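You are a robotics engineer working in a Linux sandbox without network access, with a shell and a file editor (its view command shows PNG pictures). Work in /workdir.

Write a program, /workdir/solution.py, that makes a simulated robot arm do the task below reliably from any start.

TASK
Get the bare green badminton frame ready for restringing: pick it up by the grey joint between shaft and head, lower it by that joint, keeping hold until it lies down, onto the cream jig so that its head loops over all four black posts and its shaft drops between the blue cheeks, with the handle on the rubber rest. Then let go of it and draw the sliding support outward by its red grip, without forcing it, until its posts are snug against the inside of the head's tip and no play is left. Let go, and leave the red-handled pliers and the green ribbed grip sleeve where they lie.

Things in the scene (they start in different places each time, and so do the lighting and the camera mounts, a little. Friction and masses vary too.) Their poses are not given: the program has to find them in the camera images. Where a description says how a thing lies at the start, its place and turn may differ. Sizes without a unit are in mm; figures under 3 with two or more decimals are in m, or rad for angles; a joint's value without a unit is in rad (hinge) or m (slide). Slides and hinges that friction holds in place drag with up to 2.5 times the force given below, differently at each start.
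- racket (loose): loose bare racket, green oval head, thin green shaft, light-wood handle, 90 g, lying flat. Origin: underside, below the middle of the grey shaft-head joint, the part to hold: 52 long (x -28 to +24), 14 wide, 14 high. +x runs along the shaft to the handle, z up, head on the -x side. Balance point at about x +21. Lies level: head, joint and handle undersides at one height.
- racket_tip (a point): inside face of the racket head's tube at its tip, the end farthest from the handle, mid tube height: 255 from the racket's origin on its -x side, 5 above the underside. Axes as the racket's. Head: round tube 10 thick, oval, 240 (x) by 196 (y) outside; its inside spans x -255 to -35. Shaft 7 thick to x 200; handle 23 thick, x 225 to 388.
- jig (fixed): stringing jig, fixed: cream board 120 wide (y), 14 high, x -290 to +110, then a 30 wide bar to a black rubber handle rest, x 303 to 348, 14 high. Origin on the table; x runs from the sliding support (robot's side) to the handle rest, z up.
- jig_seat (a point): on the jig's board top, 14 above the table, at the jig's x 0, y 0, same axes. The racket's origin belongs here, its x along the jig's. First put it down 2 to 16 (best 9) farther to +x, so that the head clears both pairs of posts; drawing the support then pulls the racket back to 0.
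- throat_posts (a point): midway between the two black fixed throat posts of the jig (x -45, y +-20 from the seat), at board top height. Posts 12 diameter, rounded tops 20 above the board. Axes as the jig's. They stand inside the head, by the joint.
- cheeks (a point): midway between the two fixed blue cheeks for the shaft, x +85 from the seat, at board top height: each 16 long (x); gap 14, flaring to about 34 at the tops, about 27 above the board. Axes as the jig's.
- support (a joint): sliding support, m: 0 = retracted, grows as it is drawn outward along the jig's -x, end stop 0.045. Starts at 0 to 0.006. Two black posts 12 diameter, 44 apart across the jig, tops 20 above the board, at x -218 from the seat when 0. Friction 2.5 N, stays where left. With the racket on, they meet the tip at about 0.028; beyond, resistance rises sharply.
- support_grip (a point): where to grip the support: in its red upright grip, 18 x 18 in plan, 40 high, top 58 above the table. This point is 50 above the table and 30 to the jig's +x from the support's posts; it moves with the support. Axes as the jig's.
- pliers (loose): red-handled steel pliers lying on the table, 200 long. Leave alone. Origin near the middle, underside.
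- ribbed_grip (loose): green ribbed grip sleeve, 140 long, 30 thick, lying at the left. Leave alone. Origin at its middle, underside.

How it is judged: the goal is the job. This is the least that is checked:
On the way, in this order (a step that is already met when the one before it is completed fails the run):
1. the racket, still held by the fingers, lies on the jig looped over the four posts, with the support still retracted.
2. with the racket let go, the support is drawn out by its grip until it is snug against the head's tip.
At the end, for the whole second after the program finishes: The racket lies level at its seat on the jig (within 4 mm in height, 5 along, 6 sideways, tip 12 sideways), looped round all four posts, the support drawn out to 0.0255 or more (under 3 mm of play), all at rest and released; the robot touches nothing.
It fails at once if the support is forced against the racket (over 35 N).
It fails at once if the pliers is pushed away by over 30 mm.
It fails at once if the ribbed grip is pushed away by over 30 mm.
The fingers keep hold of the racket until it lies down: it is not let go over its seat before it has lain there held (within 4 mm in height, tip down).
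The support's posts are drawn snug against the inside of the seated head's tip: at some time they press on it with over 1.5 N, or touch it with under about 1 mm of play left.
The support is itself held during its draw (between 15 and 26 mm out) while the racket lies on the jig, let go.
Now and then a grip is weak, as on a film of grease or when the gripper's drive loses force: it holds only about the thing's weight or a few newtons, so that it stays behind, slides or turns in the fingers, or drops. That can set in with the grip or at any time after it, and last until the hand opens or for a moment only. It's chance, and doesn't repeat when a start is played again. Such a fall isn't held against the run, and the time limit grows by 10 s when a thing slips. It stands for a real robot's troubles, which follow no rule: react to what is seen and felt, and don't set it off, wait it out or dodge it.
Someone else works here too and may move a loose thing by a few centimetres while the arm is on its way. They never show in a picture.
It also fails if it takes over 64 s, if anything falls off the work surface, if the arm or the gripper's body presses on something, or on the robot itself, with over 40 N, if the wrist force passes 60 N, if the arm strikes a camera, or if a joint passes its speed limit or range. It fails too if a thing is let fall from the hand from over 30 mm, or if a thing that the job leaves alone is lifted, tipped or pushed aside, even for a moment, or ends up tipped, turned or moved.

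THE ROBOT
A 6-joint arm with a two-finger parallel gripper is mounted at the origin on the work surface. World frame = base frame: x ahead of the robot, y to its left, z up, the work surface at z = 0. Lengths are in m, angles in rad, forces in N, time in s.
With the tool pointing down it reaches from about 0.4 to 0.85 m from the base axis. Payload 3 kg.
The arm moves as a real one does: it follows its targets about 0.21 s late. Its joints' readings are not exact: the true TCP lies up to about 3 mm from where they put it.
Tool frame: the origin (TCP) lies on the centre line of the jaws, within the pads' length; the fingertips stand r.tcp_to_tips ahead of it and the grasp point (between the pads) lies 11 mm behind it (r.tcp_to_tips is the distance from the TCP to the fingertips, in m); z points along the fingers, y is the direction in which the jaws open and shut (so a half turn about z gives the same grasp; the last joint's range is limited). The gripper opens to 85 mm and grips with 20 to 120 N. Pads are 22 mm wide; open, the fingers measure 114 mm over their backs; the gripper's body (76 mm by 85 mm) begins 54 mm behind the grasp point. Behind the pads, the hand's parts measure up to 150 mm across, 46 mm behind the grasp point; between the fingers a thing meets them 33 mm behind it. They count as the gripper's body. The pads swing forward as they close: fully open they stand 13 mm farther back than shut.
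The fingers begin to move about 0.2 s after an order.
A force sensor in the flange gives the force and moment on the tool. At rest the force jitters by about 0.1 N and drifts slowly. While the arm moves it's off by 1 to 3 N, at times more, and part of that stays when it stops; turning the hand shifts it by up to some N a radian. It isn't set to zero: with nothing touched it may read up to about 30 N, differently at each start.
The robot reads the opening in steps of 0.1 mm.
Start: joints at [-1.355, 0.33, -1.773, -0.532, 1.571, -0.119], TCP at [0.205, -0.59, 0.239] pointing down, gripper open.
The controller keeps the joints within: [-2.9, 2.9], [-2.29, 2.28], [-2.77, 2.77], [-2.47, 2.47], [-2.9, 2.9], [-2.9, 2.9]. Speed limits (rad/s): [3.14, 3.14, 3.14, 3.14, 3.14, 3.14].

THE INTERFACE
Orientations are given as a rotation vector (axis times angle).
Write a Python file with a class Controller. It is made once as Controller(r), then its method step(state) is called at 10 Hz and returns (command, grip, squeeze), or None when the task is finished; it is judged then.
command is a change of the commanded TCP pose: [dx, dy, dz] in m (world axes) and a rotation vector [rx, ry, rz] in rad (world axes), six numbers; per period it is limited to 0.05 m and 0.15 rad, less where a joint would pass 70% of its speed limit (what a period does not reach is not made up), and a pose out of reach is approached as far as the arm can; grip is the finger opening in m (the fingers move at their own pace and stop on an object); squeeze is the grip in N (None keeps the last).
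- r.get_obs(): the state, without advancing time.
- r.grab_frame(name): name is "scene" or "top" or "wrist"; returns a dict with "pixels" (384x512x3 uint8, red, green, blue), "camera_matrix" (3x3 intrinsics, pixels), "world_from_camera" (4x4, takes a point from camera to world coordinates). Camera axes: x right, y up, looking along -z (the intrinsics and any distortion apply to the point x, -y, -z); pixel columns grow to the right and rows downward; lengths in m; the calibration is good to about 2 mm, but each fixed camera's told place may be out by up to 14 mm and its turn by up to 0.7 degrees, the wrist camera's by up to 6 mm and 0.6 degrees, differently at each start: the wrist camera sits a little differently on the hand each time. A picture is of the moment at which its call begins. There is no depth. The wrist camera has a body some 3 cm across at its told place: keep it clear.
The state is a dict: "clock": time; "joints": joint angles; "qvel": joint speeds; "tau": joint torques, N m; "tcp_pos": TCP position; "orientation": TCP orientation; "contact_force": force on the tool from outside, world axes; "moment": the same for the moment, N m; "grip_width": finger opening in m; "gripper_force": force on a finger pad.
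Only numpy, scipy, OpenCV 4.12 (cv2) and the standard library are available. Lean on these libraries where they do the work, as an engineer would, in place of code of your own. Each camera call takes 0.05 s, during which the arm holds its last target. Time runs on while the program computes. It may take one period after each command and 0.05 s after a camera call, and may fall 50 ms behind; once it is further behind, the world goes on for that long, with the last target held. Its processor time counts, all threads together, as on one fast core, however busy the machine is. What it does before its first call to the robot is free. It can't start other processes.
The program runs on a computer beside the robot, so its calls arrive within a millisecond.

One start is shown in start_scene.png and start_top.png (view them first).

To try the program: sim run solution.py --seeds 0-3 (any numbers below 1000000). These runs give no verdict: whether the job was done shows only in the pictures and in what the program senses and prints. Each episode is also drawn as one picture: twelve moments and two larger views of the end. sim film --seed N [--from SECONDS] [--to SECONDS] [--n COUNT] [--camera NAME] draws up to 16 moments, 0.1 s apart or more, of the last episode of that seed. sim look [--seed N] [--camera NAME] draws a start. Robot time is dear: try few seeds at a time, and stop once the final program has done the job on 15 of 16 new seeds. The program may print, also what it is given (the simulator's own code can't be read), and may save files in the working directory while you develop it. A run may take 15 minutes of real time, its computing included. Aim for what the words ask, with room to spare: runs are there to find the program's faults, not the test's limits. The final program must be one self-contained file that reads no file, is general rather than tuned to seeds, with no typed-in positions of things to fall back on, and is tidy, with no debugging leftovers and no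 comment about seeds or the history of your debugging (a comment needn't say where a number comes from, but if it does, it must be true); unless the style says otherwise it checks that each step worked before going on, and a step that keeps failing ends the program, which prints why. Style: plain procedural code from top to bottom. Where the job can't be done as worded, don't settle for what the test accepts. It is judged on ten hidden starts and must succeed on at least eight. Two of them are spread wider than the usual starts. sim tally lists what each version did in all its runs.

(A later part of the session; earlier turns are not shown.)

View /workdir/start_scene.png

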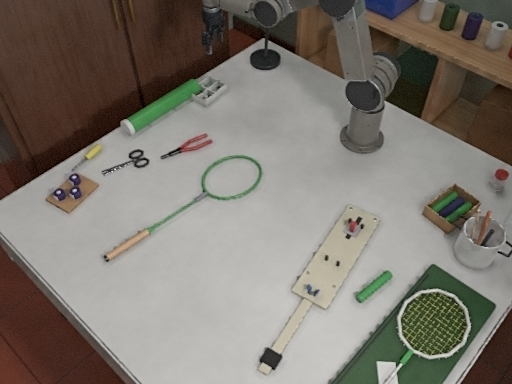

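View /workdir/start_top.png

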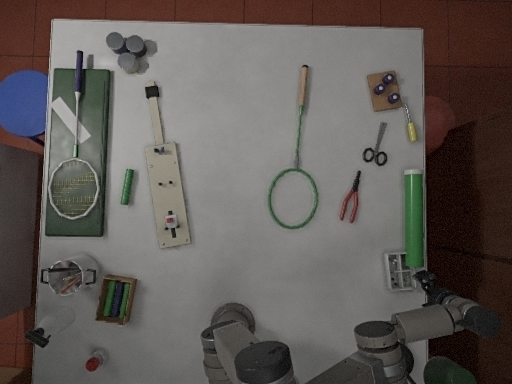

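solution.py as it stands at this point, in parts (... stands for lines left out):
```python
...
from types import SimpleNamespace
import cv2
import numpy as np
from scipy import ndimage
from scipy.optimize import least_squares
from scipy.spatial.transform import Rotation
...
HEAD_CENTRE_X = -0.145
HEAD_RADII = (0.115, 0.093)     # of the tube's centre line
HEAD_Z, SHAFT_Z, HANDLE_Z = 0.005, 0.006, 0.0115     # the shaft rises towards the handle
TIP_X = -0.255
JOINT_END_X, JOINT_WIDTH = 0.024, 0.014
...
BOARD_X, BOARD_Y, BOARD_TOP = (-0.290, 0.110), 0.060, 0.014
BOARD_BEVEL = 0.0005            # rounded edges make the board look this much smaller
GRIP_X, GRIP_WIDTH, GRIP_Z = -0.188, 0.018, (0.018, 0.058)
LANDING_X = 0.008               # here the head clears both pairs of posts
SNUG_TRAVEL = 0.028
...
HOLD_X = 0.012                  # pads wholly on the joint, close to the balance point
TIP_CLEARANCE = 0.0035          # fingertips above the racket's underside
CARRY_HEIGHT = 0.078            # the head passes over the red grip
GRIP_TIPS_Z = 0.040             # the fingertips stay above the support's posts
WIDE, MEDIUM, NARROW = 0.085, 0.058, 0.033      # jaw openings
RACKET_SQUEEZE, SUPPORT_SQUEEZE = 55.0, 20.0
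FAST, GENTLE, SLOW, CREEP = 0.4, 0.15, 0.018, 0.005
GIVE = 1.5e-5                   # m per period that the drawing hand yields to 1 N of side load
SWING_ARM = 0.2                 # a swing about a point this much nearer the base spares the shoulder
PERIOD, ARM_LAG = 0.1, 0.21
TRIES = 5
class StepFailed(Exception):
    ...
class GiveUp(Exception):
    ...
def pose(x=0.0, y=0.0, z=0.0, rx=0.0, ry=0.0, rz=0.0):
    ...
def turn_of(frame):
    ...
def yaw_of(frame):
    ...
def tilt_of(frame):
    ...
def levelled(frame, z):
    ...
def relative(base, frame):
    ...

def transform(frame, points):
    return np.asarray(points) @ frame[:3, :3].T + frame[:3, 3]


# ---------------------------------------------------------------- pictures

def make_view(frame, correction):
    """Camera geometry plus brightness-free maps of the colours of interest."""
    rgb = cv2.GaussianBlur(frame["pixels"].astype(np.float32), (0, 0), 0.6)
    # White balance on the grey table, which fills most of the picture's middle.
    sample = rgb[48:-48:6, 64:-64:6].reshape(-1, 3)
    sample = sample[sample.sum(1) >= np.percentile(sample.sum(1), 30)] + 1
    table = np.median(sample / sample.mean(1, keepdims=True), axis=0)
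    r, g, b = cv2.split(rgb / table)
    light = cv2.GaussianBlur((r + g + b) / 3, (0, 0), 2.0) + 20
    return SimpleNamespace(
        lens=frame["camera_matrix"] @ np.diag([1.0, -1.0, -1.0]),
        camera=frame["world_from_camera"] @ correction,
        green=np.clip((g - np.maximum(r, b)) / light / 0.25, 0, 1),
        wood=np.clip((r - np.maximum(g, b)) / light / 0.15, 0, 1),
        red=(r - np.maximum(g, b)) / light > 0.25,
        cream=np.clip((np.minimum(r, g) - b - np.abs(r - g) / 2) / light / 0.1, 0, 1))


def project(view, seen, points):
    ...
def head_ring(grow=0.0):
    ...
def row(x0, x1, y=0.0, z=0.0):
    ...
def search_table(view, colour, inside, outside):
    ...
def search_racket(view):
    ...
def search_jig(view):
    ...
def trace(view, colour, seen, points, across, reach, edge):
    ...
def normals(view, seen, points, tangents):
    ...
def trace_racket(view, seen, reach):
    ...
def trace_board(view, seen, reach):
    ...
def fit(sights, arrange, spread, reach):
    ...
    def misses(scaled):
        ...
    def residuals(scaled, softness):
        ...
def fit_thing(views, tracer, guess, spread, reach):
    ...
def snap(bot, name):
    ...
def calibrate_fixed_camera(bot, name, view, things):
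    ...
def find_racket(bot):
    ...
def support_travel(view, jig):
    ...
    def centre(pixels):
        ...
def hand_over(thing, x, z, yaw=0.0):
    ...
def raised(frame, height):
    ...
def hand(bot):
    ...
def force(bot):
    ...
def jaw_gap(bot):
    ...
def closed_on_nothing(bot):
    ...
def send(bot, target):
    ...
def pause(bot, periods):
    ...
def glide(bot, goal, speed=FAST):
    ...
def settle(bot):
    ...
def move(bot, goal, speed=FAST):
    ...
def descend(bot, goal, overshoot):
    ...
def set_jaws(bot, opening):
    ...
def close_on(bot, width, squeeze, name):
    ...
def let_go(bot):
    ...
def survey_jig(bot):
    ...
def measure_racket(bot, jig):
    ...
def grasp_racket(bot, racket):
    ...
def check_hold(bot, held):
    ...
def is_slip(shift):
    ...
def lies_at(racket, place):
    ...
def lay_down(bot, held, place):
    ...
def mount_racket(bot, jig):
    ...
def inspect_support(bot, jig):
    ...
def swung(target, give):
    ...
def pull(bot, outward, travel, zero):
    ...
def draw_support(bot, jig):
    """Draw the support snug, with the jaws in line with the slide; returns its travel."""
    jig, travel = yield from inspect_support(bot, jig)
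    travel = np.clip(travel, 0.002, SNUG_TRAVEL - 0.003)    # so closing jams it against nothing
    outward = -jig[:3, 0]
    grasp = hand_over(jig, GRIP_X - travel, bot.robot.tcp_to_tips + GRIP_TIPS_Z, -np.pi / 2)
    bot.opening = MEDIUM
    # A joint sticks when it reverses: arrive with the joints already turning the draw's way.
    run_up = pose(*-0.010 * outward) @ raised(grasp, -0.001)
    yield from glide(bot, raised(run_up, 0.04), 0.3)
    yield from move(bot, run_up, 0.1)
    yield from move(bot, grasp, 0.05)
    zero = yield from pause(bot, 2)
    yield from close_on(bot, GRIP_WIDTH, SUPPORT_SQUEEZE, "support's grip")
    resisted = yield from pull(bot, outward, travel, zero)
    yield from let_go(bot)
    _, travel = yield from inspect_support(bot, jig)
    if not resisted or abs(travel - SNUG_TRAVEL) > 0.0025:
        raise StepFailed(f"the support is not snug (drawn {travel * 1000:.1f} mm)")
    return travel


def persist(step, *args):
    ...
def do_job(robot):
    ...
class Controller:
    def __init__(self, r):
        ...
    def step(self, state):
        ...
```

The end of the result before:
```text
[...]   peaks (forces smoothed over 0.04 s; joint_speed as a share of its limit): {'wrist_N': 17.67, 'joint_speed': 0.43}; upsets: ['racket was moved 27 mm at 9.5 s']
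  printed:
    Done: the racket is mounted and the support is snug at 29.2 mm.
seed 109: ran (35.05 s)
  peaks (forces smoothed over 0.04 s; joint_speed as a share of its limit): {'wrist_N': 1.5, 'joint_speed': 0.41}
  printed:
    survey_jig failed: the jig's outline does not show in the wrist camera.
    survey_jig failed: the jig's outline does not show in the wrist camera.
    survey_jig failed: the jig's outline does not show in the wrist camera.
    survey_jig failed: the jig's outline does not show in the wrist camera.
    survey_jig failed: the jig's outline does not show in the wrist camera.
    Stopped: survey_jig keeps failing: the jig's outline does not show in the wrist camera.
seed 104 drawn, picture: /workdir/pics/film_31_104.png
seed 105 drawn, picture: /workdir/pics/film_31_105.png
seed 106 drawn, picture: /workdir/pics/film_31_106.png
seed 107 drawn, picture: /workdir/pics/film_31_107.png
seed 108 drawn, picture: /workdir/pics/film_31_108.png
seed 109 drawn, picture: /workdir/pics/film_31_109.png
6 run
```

```bash
cd /workdir; cat > dev/sv.py <<'E'

import pickle
FR=[]
def snap(bot,name):
    f=bot.robot.grab_frame(name);FR.append(f);return make_view(f,bot.corrections[name])
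def persist(step,*a):
    try: yield from step(*a)
    except StepFailed as e: print(e)
    pickle.dump(FR,open('/workdir/dev/sv_%d.pkl'%(FR[0]['world_from_camera'][0,3]*1e4),'wb'))
    raise GiveUp('survey only')
E
cat solution.py dev/sv.py > dev/dbg_sv.py; sim run dev/dbg_sv.py --seeds 109;  sim run dev/dbg_sv.py --seeds 104
cat > dev/t6.py <<'E'
import sys,pickle,glob;sys.path.insert(0,'.')
from solution import *
np.set_printoptions(precision=2,suppress=True,linewidth=200)
six=lambda T:np.r_[T[:3,3]*1e3,np.degrees(turn_of(T))]
rows=[]
for f in sorted(glob.glob('dev/sv_*.pkl'))+sorted(glob.glob('dev/log_*.pkl')):
    D=pickle.load(open(f,'rb'))
    if 'log' in f:
        if D[1][4][1]!='wrist':continue
        D=[k[2] for k in D[1][:5]]
    V=[make_view(k,np.eye(4)) for k in D];sc,rough=search_jig(V[0]);views=V[2:]
    ar=lambda p:[relative(v.camera@pose(*p[3:]),rough@pose(p[0],p[1],rz=p[2])) for v in views]
    p,n=fit([(v,trace_board) for v in views],ar,[.03,.03,.1]+[.003]*3+[.005]*3,.04)
    lv=[]
    for v,seen in zip(views,ar(p)):
        q=project(v,seen,np.array([[.0,0.02,.014]]))[0].astype(int);lv.append(v.cream[q[1]-4:q[1]+4,q[0]-4:q[0]+4].mean())
    print(f,round(sc,2),six(rough@pose(p[0],p[1],rz=p[2]))[[0,1,5]],p[:2]*1e3,six(pose(*p[3:])),n,np.array(lv))
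    if 'sv_' in f:
        rows.append(np.hstack([k['pixels'][...,::-1] for k in D[2:]]));rows.append(np.hstack([np.dstack([v.cream*255]*3).astype(np.uint8) for v in views]))
cv2.imwrite('dev/m.png',np.vstack(rows))
E
python3 dev/t6.py
```

View /workdir/dev/m.png

```text
seed 109: ran (8.85 s)
  peaks (forces smoothed over 0.04 s; joint_speed as a share of its limit): {'wrist_N': 1.5, 'joint_speed': 0.41}
  printed:
    the jig's outline does not show in the wrist camera
    Stopped: survey only.
seed 109 drawn, picture: /workdir/pics/film_32_109.png
1 run
seed 104: ran (9.25 s)
  peaks (forces smoothed over 0.04 s; joint_speed as a share of its limit): {'wrist_N': 1.48, 'joint_speed': 0.42}
  printed:
    the jig's outline does not show in the wrist camera
    Stopped: survey only.
seed 104 drawn, picture: /workdir/pics/film_33_104.png
1 run
dev/sv_4442.pkl 0.58 [662.88  93.28  -2.37] [ 6.91 18.67] [-5.14 -3.56  1.11  0.04  0.3   0.01] [119, 77, 0] [0.6  0.64 0.12]
dev/sv_4606.pkl 0.57 [624.93 227.14  -5.95] [15.14 -1.29] [1.87 0.63 2.14 0.24 0.3  0.1 ] [112, 84, 0] [0.61 0.6  0.23]
dev/log_572_273.pkl 0.59 [572.59 273.65  -3.03] [-2.59  3.52] [-1.11 -3.96  3.1  -0.22  0.13  0.21] [114, 69, 44] [0.59 0.64 0.61]
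dev/log_597_206.pkl 0.58 [597.66 206.32   7.03] [-12.66  -2.37] [-0.51  1.15  0.64 -0.42  0.37  0.08] [112, 80, 42] [0.56 0.63 0.61]
dev/log_621_265.pkl 0.54 [621.97 265.05  -6.55] [1.16 5.3 ] [-0.26 -1.74  6.87 -0.06 -0.03  0.05] [119, 77, 49] [0.62 0.61 0.59]
dev/log_631_224.pkl 0.57 [631.83 224.1   -3.66] [1.61 4.19] [2.22 0.7  1.41 0.13 0.23 0.13] [117, 84, 45] [0.59 0.62 0.56]
dev/log_637_150.pkl 0.55 [637.36 150.91  -0.83] [2.36 5.91] [-1.24  2.72 -1.14 -0.2   0.05  0.05] [118, 77, 47] [0.63 0.63 0.6 ]
dev/log_641_235.pkl 0.58 [641.34 235.29   7.21] [-2.57 10.62] [ 3.16  2.72  2.41 -0.25  0.38  0.37] [119, 79, 46] [0.59 0.63 0.6 ]
dev/log_667_116.pkl 0.53 [667.86 116.62  -5.44] [-2.3   1.39] [ 3.78  2.08  6.44 -0.05 -0.14 -0.  ] [119, 77, 42] [0.63 0.63 0.62]
```

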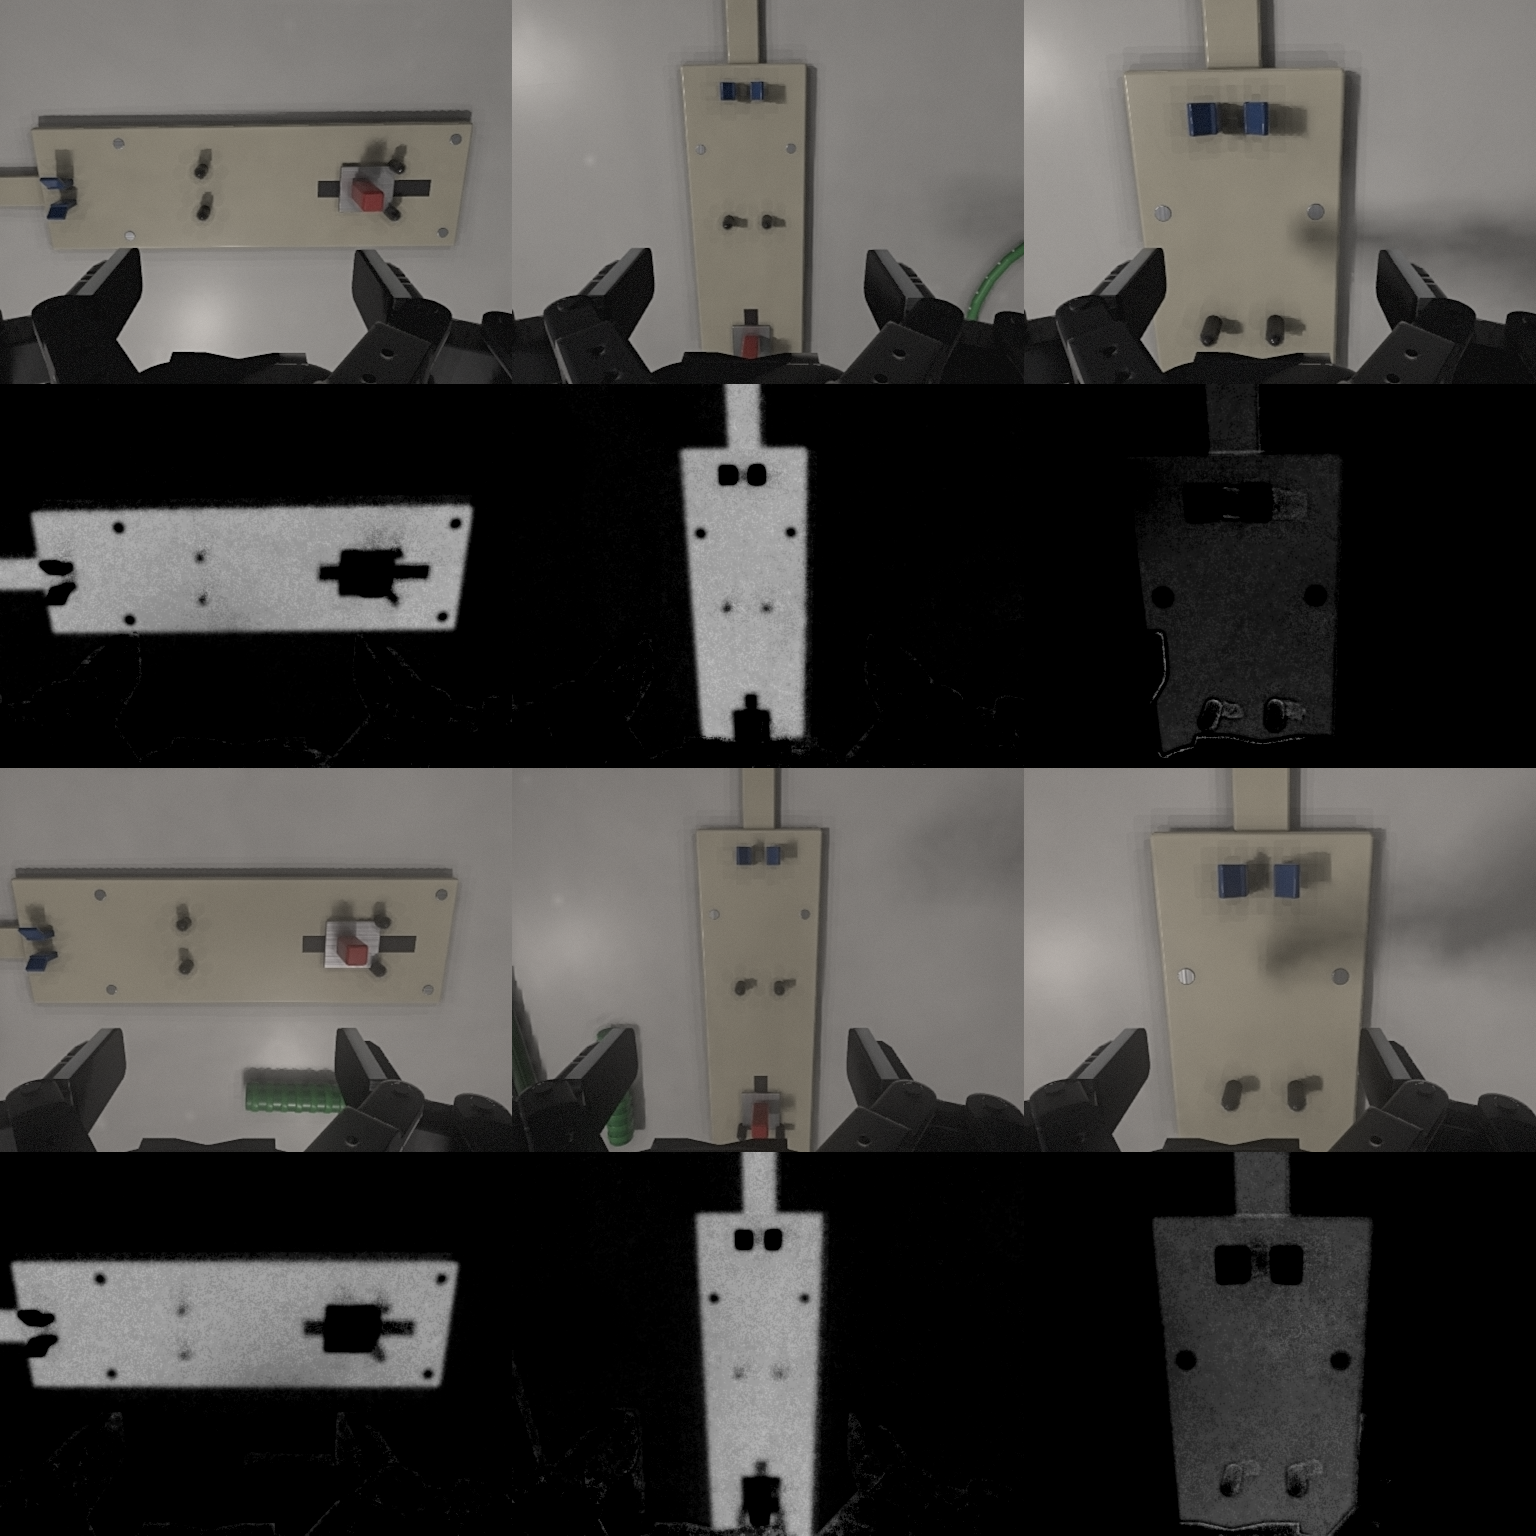

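```bash
cd /workdir; python3 - <<'E'
exec(open('dev/ed.py').read())
a=s.index('    # White balance');b=s.index('    light = ')
rep(s[a:b],'    r, g, b = cv2.split(rgb / table_tint(rgb))\n')
rep('def make_view(','''def table_tint(rgb):
    """The colour cast of the grey table, which is the least yellow of the large bright areas."""
    patches = cv2.resize(rgb, (64, 48), interpolation=cv2.INTER_AREA).reshape(-1, 3) + 1
    brightness = patches.mean(1)
    tints = (patches / brightness[:, None])[brightness >= 0.5 * np.percentile(brightness, 80)]
    low, high = np.percentile(tints[:, 2], (65, 85))
    return np.median(tints[(tints[:, 2] >= low) & (tints[:, 2] <= high)], axis=0)


def make_view(''')
E
python3 dev/t6.py; python3 - <<'E'
import sys,pickle,glob;sys.path.insert(0,'/workdir')
from solution import *
np.set_printoptions(precision=3,suppress=True,linewidth=200)
for f in sorted(glob.glob('/workdir/dev/log_*.pkl')):
    J,F,S=pickle.load(open(f,'rb'))
    t=[support_travel(make_view(*F[-2][2:]),J)*1e3]
    print(f[-11:],[(n,np.ptp([table_tint(k[2]['pixels'].astype(np.float32)) for k in F if k[1]==n],axis=0).max().round(3).item().__round__(3)) for n in('wrist','scene','top')],np.array(t),round(search_racket(make_view(*F[0][2:]))[0],2))
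E
```

```text
dev/sv_4442.pkl 0.58 [663.02  93.2   -2.17] [ 7.06 18.6 ] [-3.02 -1.14  1.08 -0.28  0.57  0.22] [119, 77, 48] [0.62 0.65 0.68]
dev/sv_4606.pkl 0.58 [624.92 227.03  -5.85] [15.14 -1.39] [ 2.96  3.76  2.31 -0.22  0.42  0.23] [112, 83, 45] [0.64 0.61 0.63]
dev/log_572_273.pkl 0.59 [572.65 273.65  -3.  ] [-2.54  3.52] [-0.97 -4.02  2.96 -0.2   0.15  0.23] [116, 69, 44] [0.62 0.66 0.67]
dev/log_597_206.pkl 0.58 [597.7  206.34   7.04] [-12.62  -2.36] [-0.51  1.22  0.59 -0.42  0.37  0.09] [114, 82, 42] [0.6  0.64 0.65]
dev/log_621_265.pkl 0.54 [621.98 265.04  -6.57] [1.16 5.29] [-0.25 -1.83  6.72 -0.04 -0.03  0.04] [119, 77, 49] [0.65 0.63 0.64]
dev/log_631_224.pkl 0.57 [631.83 224.07  -3.67] [1.62 4.16] [2.27 0.64 1.21 0.14 0.23 0.12] [117, 83, 45] [0.62 0.64 0.62]
dev/log_637_150.pkl 0.55 [637.37 150.91  -0.84] [2.37 5.91] [-1.19  2.69 -1.18 -0.19  0.06  0.06] [118, 77, 47] [0.65 0.64 0.63]
dev/log_641_235.pkl 0.58 [641.33 235.26   7.2 ] [-2.58 10.59] [ 3.23  2.73  2.28 -0.25  0.39  0.36] [119, 79, 46] [0.62 0.63 0.61]
dev/log_667_116.pkl 0.53 [667.86 116.62  -5.44] [-2.3   1.39] [ 3.75  2.1   6.3  -0.05 -0.14 -0.  ] [120, 77, 42] [0.65 0.64 0.65]
571_274.pkl [('wrist', 0.001), ('scene', 0.0), ('top', 0.0)] [27.4] 0.38
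572_273.pkl [('wrist', 0.001), ('scene', 0.0), ('top', 0.0)] [28.8] 0.38
577_190.pkl [('wrist', 0.001), ('scene', 0.001), ('top', 0.001)] [28.6] 0.37
597_206.pkl [('wrist', 0.001), ('scene', 0.0), ('top', 0.0)] [29.2] 0.4
621_265.pkl [('wrist', 0.001), ('scene', 0.001), ('top', 0.001)] [28.4] 0.36
625_196.pkl [('wrist', 0.001), ('scene', 0.001), ('top', 0.0)] [28.2] 0.37
626_144.pkl [('wrist', 0.001), ('scene', 0.001), ('top', 0.0)] [27.6] 0.36
631_224.pkl [('wrist', 0.001), ('scene', 0.001), ('top', 0.0)] [28.6] 0.37
636_150.pkl [('wrist', 0.001), ('scene', 0.0), ('top', 0.0)] [28.8] 0.31
637_150.pkl [('wrist', 0.001), ('scene', 0.0), ('top', 0.0)] [29.4] 0.31
641_235.pkl [('wrist', 0.002), ('scene', 0.001), ('top', 0.001)] [28.4] 0.36
650_100.pkl [('wrist', 0.001), ('scene', 0.0), ('top', 0.0)] [27.4] 0.37
650_101.pkl [('wrist', 0.001), ('scene', 0.0), ('top', 0.0)] [27.6] 0.37
667_116.pkl [('wrist', 0.002), ('scene', 0.001), ('top', 0.0)] [28.8] 0.33
```

```bash
cd /workdir; python3 - <<'E'
exec(open('dev/ed.py').read())
rep("if not resisted or abs(travel - SNUG_TRAVEL) > 0.0025:","if not (resisted and -0.002 < travel - SNUG_TRAVEL < 0.004):")
E
md5sum solution.py; sim run solution.py --seeds 200-203; sim run solution.py --seeds 204-207
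```

```text
65dba5d8eda6936811e5ab4178ba82d8  solution.py
seed 200: ran (38.48 s, 0.23 s of it while the program computed)
  peaks (forces smoothed over 0.04 s; joint_speed as a share of its limit): {'wrist_N': 17.09, 'joint_speed': 0.44}
  printed:
    Done: the racket is mounted and the support is snug at 29.0 mm.
seed 201: ran (37.81 s, 0.26 s of it while the program computed)
  peaks (forces smoothed over 0.04 s; joint_speed as a share of its limit): {'wrist_N': 17.97, 'joint_speed': 0.42}
  printed:
    Done: the racket is mounted and the support is snug at 28.8 mm.
seed 202: ran (37.0 s, 0.25 s of it while the program computed)
  peaks (forces smoothed over 0.04 s; joint_speed as a share of its limit): {'wrist_N': 19.22, 'joint_speed': 0.4}
  printed:
    Done: the racket is mounted and the support is snug at 28.4 mm.
seed 203: ran (40.64 s, 0.49 s of it while the program computed)
  peaks (forces smoothed over 0.04 s; joint_speed as a share of its limit): {'wrist_N': 18.93, 'joint_speed': 0.42}; upsets: ['racket was moved 23 mm at 10.8 s']
  printed:
    mount_racket failed: the racket has moved.
    Done: the racket is mounted and the support is snug at 28.4 mm.
seed 200 drawn, picture: /workdir/pics/film_37_200.png
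seed 201 drawn, picture: /workdir/pics/film_37_201.png
seed 202 drawn, picture: /workdir/pics/film_37_202.png
seed 203 drawn, picture: /workdir/pics/film_37_203.png
4 run
seed 204: ran (39.13 s, 0.28 s of it while the program computed)
  peaks (forces smoothed over 0.04 s; joint_speed as a share of its limit): {'wrist_N': 17.87, 'joint_speed': 0.44}
  printed:
    Done: the racket is mounted and the support is snug at 29.0 mm.
seed 205: ran (38.84 s, 0.29 s of it while the program computed)
  peaks (forces smoothed over 0.04 s; joint_speed as a share of its limit): {'wrist_N': 17.95, 'joint_speed': 0.42}; upsets: ['racket was moved 21 mm at 9.9 s']
  printed:
    Done: the racket is mounted and the support is snug at 28.8 mm.
seed 206: ran (36.39 s, 0.24 s of it while the program computed)
  peaks (forces smoothed over 0.04 s; joint_speed as a share of its limit): {'wrist_N': 18.6, 'joint_speed': 0.4}; upsets: ['racket was moved 22 mm at 9.1 s']
  printed:
    Done: the racket is mounted and the support is snug at 29.0 mm.
seed 207: ran (38.6 s, 0.25 s of it while the program computed)
  peaks (forces smoothed over 0.04 s; joint_speed as a share of its limit): {'wrist_N': 17.42, 'joint_speed': 0.43}; upsets: ['racket was moved 16 mm at 9.9 s']
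  printed:
    Done: the racket is mounted and the support is snug at 29.4 mm.
seed 204 drawn, picture: /workdir/pics/film_41_204.png
seed 205 drawn, picture: /workdir/pics/film_41_205.png
seed 206 drawn, picture: /workdir/pics/film_41_206.png
seed 207 drawn, picture: /workdir/pics/film_41_207.png
4 run
```

```bash
cd /workdir; sim run solution.py --seeds 208-211; sim run solution.py --seeds 212-215; python3 - <<'E'
import cv2,glob,numpy as np
ims=[cv2.imread(glob.glob(f'pics/film_*_{s}.png')[0]) for s in range(200,216)]
g=lambda L:np.vstack([np.hstack(L[i*4:i*4+4]) for i in range(4)])
cv2.imwrite('dev/m.png',g([i[705:1045,0:460] for i in ims]))
cv2.imwrite('dev/m2.png',g([np.hstack([i[50:225,20:260],i[500:675,920:1160]]) for i in ims]))
E
```

View /workdir/dev/m.png

View /workdir/dev/m2.png

```text
seed 208: ran (37.72 s, 0.27 s of it while the program computed)
  peaks (forces smoothed over 0.04 s; joint_speed as a share of its limit): {'wrist_N': 18.16, 'joint_speed': 0.43}
  printed:
    Done: the racket is mounted and the support is snug at 28.2 mm.
seed 209: ran (37.22 s, 0.27 s of it while the program computed)
  peaks (forces smoothed over 0.04 s; joint_speed as a share of its limit): {'wrist_N': 17.37, 'joint_speed': 0.45}
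  printed:
    Done: the racket is mounted and the support is snug at 27.8 mm.
seed 210: ran (37.63 s, 0.28 s of it while the program computed)
  peaks (forces smoothed over 0.04 s; joint_speed as a share of its limit): {'wrist_N': 15.74, 'joint_speed': 0.43}; upsets: ['racket was moved 23 mm at 9.6 s']
  printed:
    Done: the racket is mounted and the support is snug at 29.0 mm.
seed 211: ran (35.42 s, 0.27 s of it while the program computed)
  peaks (forces smoothed over 0.04 s; joint_speed as a share of its limit): {'wrist_N': 17.16, 'joint_speed': 0.41}; upsets: ['racket was moved 22 mm at 8.6 s']
  printed:
    Done: the racket is mounted and the support is snug at 28.2 mm.
seed 208 drawn, picture: /workdir/pics/film_45_208.png
seed 209 drawn, picture: /workdir/pics/film_45_209.png
seed 210 drawn, picture: /workdir/pics/film_45_210.png
seed 211 drawn, picture: /workdir/pics/film_45_211.png
4 run
seed 212: ran (36.68 s, 0.23 s of it while the program computed)
  peaks (forces smoothed over 0.04 s; joint_speed as a share of its limit): {'wrist_N': 20.14, 'joint_speed': 0.4}
  printed:
    Done: the racket is mounted and the support is snug at 28.0 mm.
seed 213: ran (37.28 s, 0.23 s of it while the program computed)
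  peaks (forces smoothed over 0.04 s; joint_speed as a share of its limit): {'wrist_N': 13.99, 'joint_speed': 0.43}
  printed:
    Done: the racket is mounted and the support is snug at 28.8 mm.
seed 214: ran (67.83 s, 0.47 s of it while the program computed)
  peaks (forces smoothed over 0.04 s; joint_speed as a share of its limit): {'wrist_N': 16.15, 'joint_speed': 0.4}; upsets: ['racket was moved 24 mm at 8.9 s']
  printed:
    mount_racket failed: the racket did not lie down on the jig.
    Done: the racket is mounted and the support is snug at 28.2 mm.
seed 215: ran (37.39 s, 0.24 s of it while the program computed)
  peaks (forces smoothed over 0.04 s; joint_speed as a share of its limit): {'wrist_N': 18.07, 'joint_speed': 0.41}; upsets: ['racket was moved 25 mm at 9.5 s']
  printed:
    Done: the racket is mounted and the support is snug at 28.8 mm.
seed 212 drawn, picture: /workdir/pics/film_49_212.png
seed 213 drawn, picture: /workdir/pics/film_49_213.png
seed 214 drawn, picture: /workdir/pics/film_49_214.png
seed 215 drawn, picture: /workdir/pics/film_49_215.png
4 run
```

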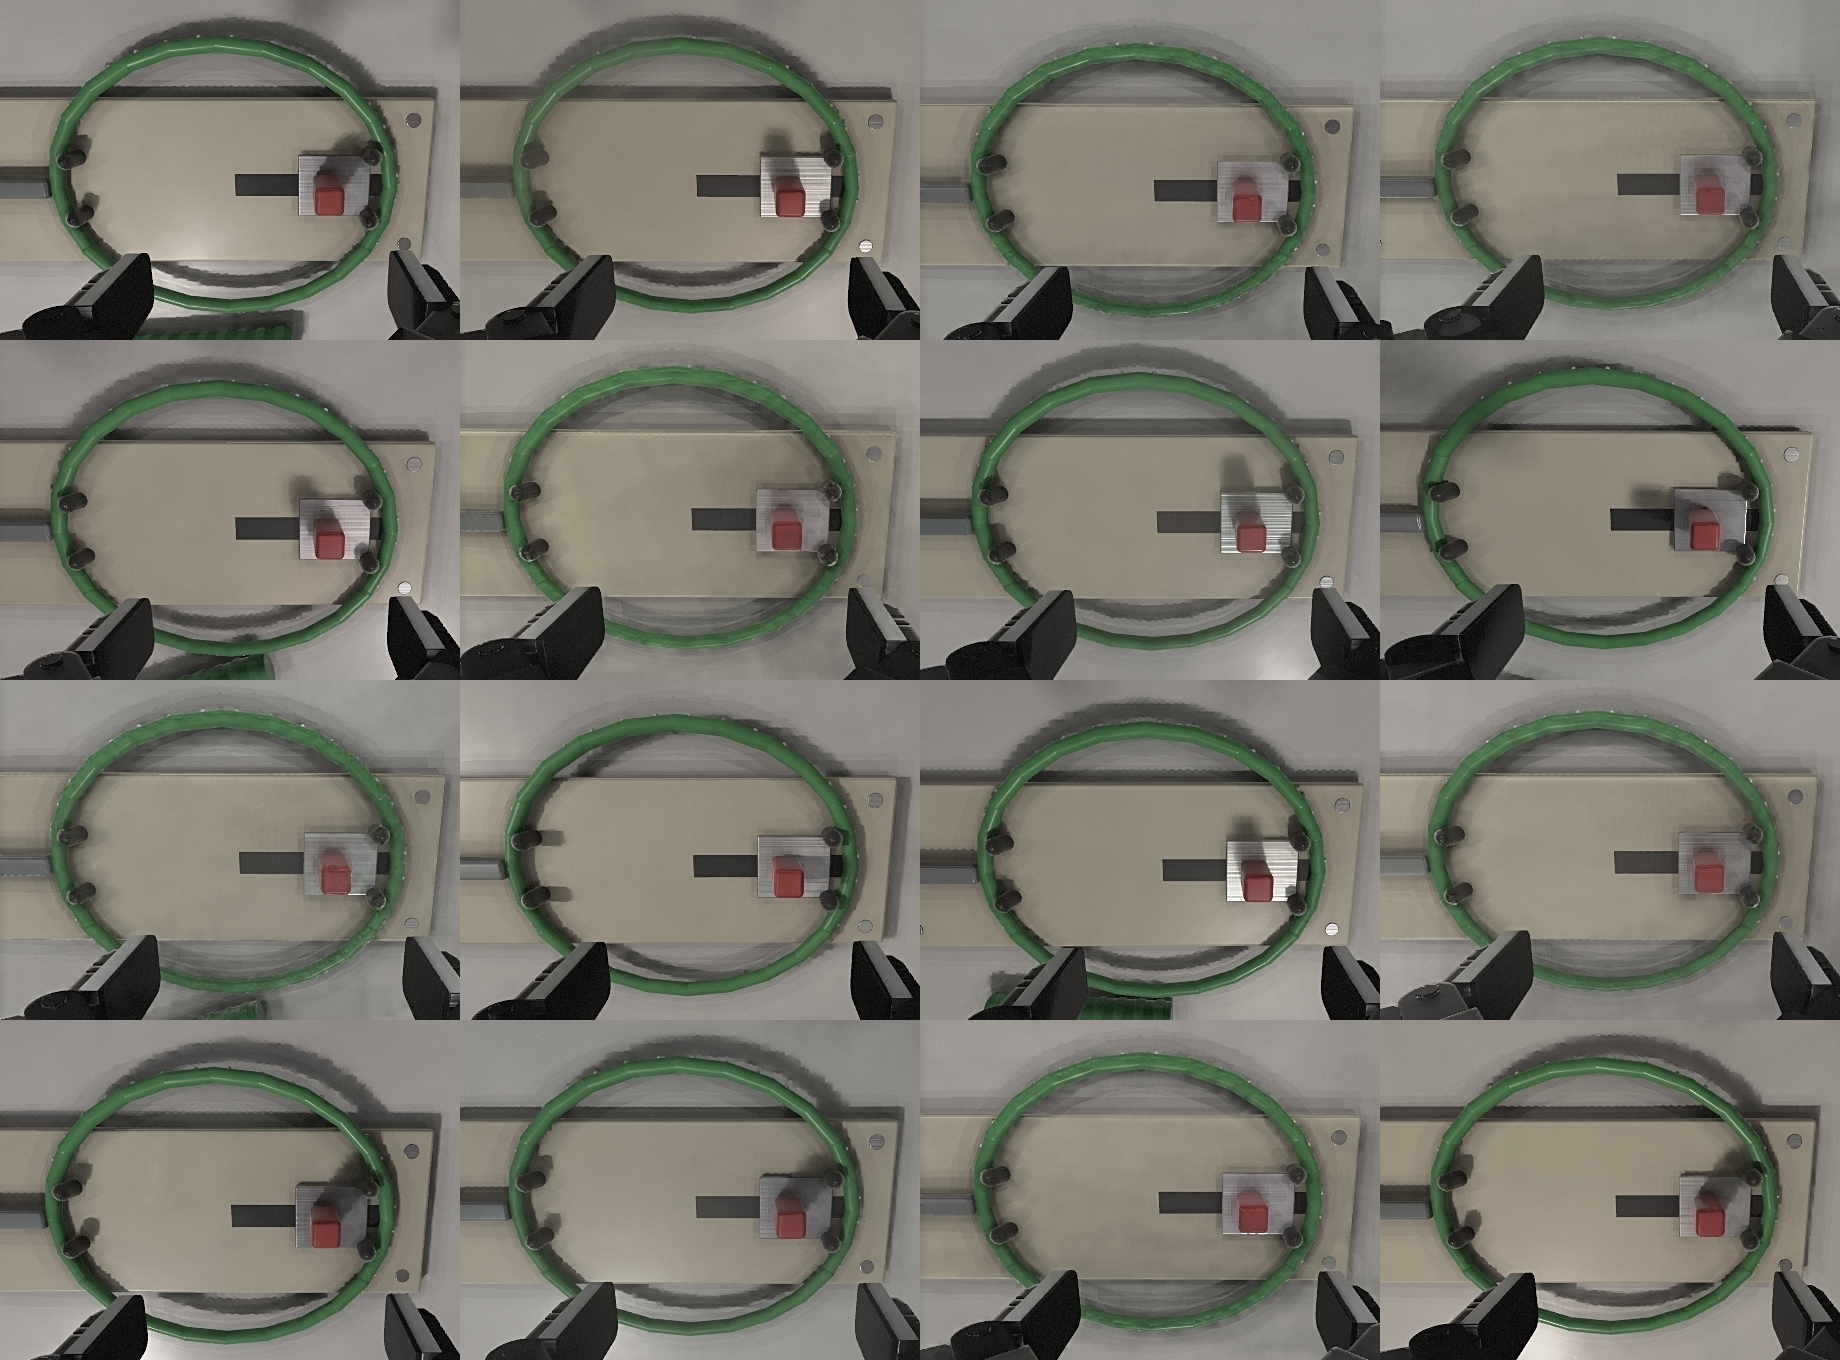

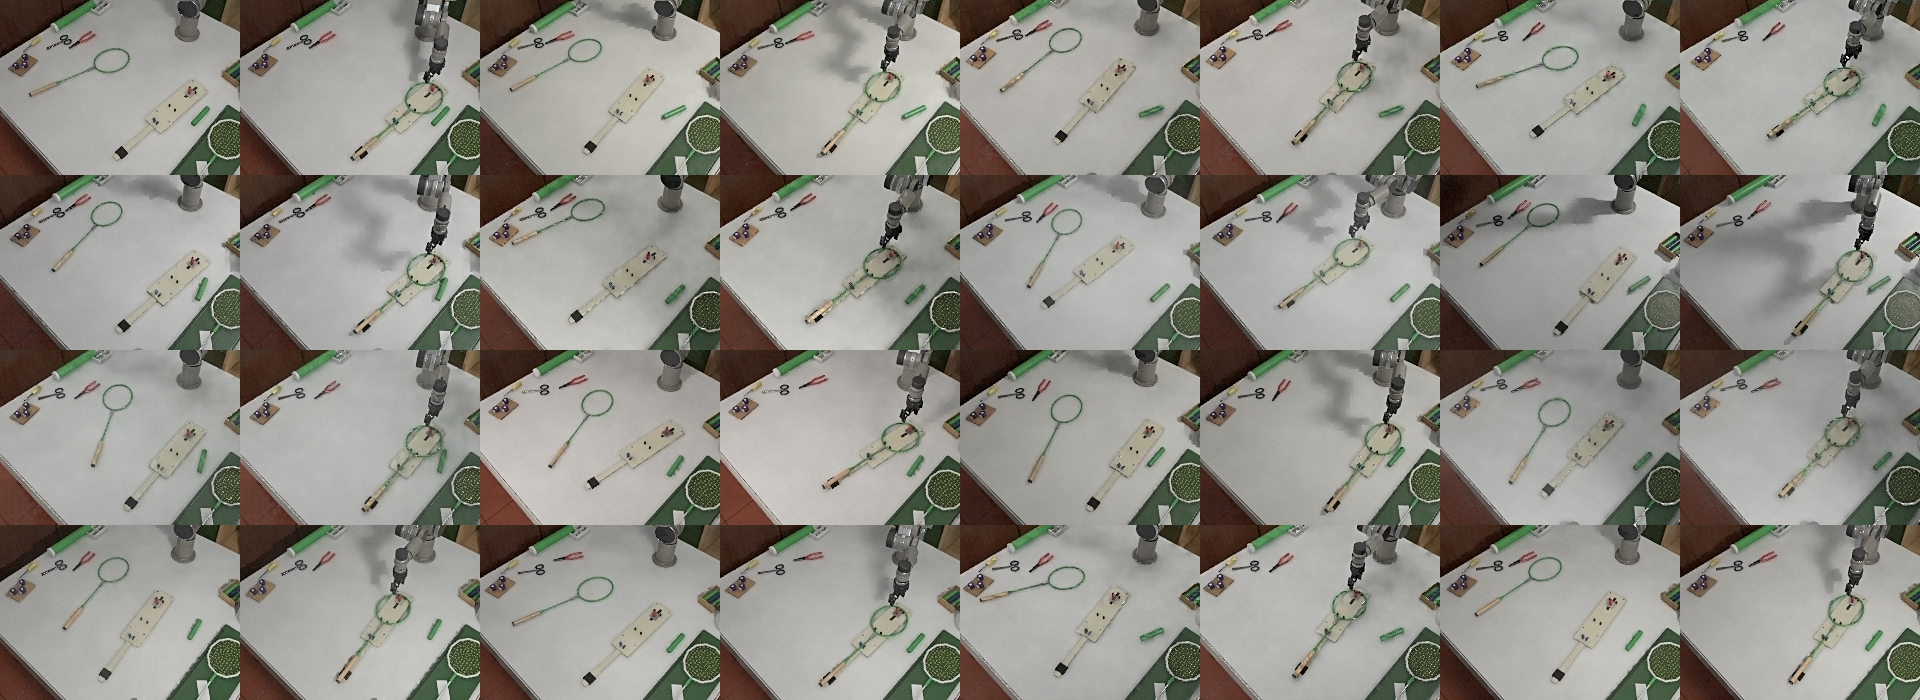

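```bash
cd /workdir; a=$(sim film --seed 214 --from 15 --to 31 --n 16 --camera wrist | awk '{print $2}'); b=$(sim film --seed 214 --from 16 --to 38.5 --n 16 --camera scene| awk '{print $2}'); cp $a dev/m.png; cp $b dev/m2.png; sim tally
```

View /workdir/dev/m.png

View /workdir/dev/m2.png

```text
version 1, dev/p0.py: 2 runs, on seeds 0-1; peak wrist force 0 N, highest fall 0 mm, largest shift of a thing to be left alone 0 mm
version 2, dev/p1.py: 1 runs, on seeds 1; peak wrist force 2 N, highest fall 0 mm, largest shift of a thing to be left alone 0 mm
version 3, dev/dbg.py: 1 runs, on seeds 1; peak wrist force 46 N, highest fall 0 mm, largest shift of a thing to be left alone 0 mm
version 4, dev/dbg.py: 3 runs, on seeds 1-3; peak wrist force 61 N, highest fall 0 mm, largest shift of a thing to be left alone 0 mm
version 5, dev/dbg.py: 3 runs, on seeds 0-2; peak wrist force 34 N, highest fall 0 mm, largest shift of a thing to be left alone 0 mm
version 6, dev/dbg.py: 4 runs, on seeds 0-1,5-6; peak wrist force 18 N, highest fall 0 mm, largest shift of a thing to be left alone 0 mm
version 7, dev/dbg_drop.py: 4 runs, on seeds 4-7; peak wrist force 18 N, highest fall 45 mm, largest shift of a thing to be left alone 0 mm
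version 8, dev/dbg_drop.py: 3 runs, on seeds 8-10; peak wrist force 25 N, highest fall 49 mm, largest shift of a thing to be left alone 0 mm
version 9, solution.py: 10 runs, on seeds 100-109; peak wrist force 19 N, highest fall 0 mm, largest shift of a thing to be left alone 0 mm
version 10, dev/dbg_sv.py: 2 runs, on seeds 104,109; peak wrist force 2 N, highest fall 0 mm, largest shift of a thing to be left alone 0 mm
version 11, solution.py as it stands: 16 runs, on seeds 200-215; peak wrist force 20 N, highest fall 0 mm, largest shift of a thing to be left alone 0 mm
```

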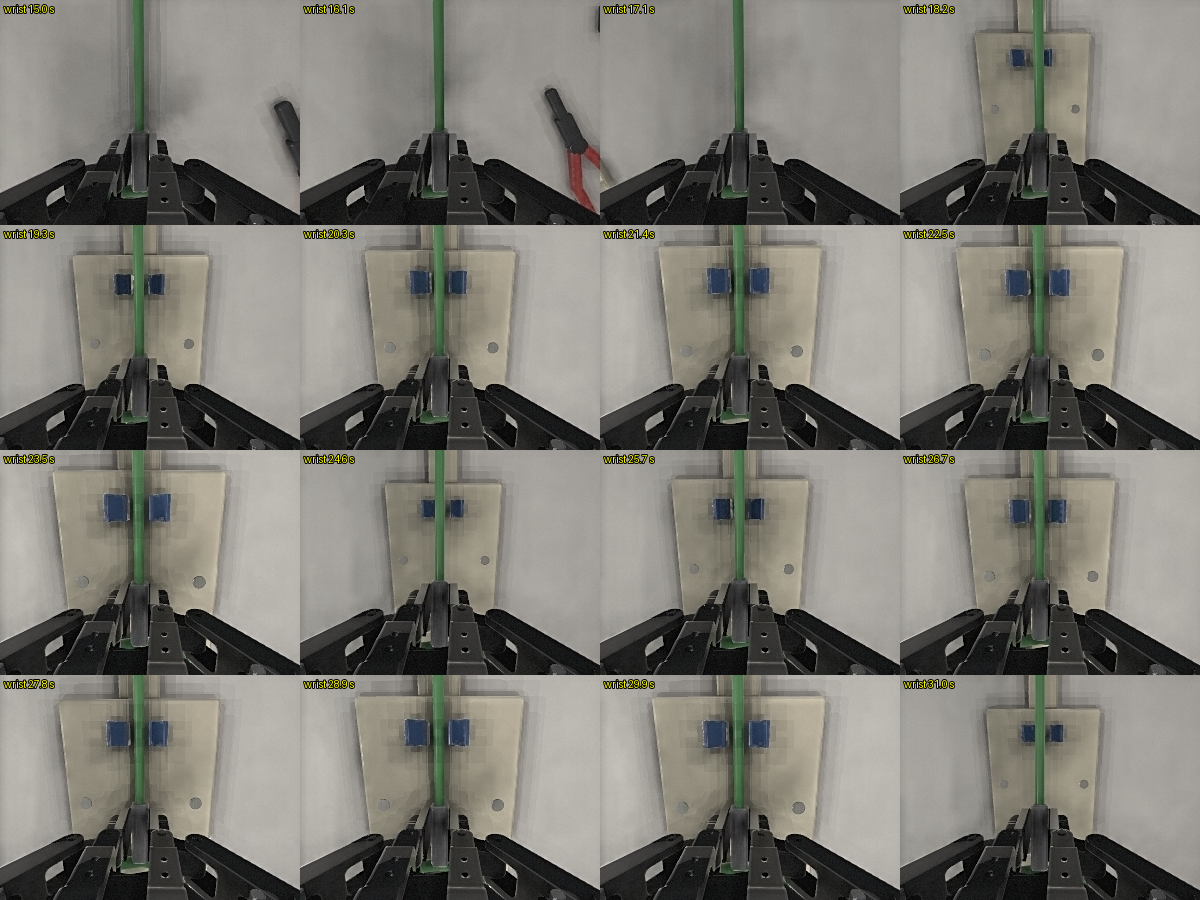

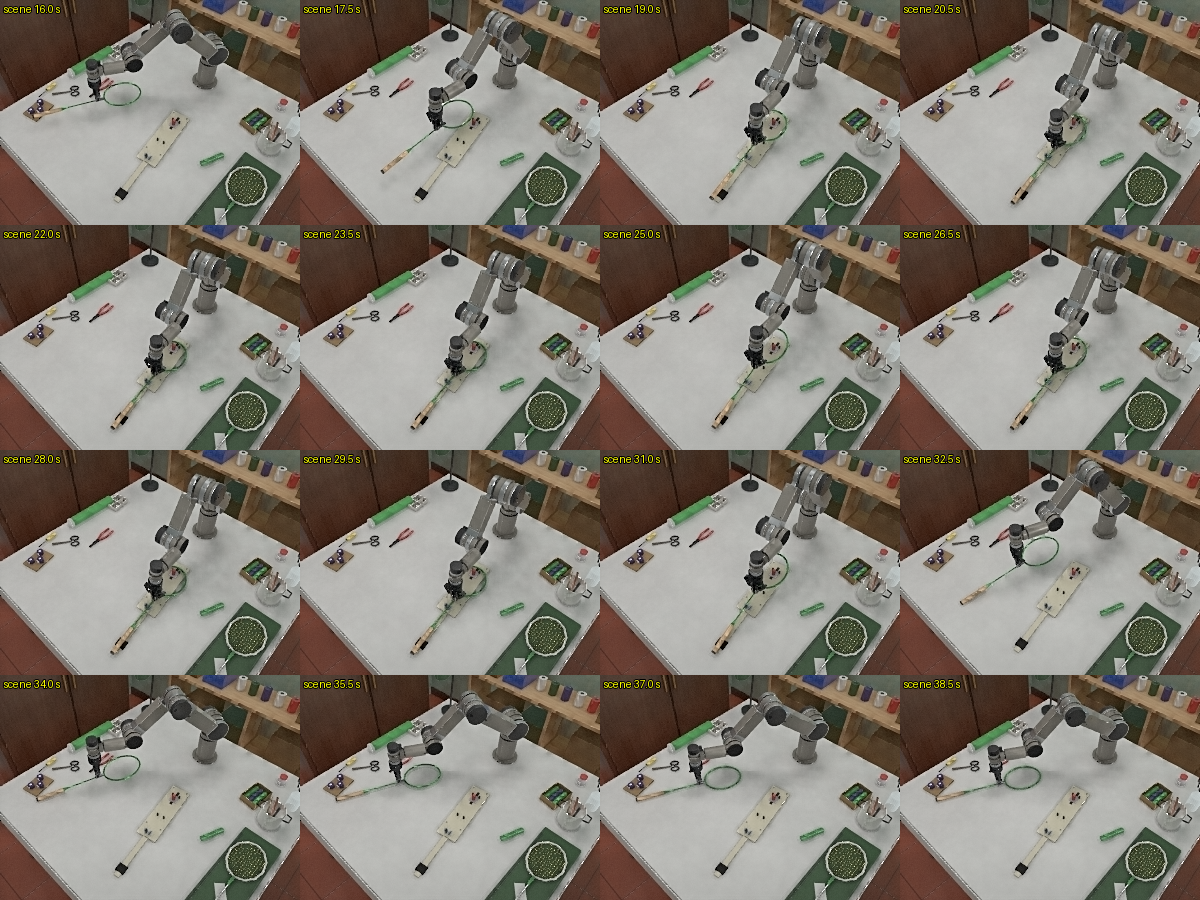

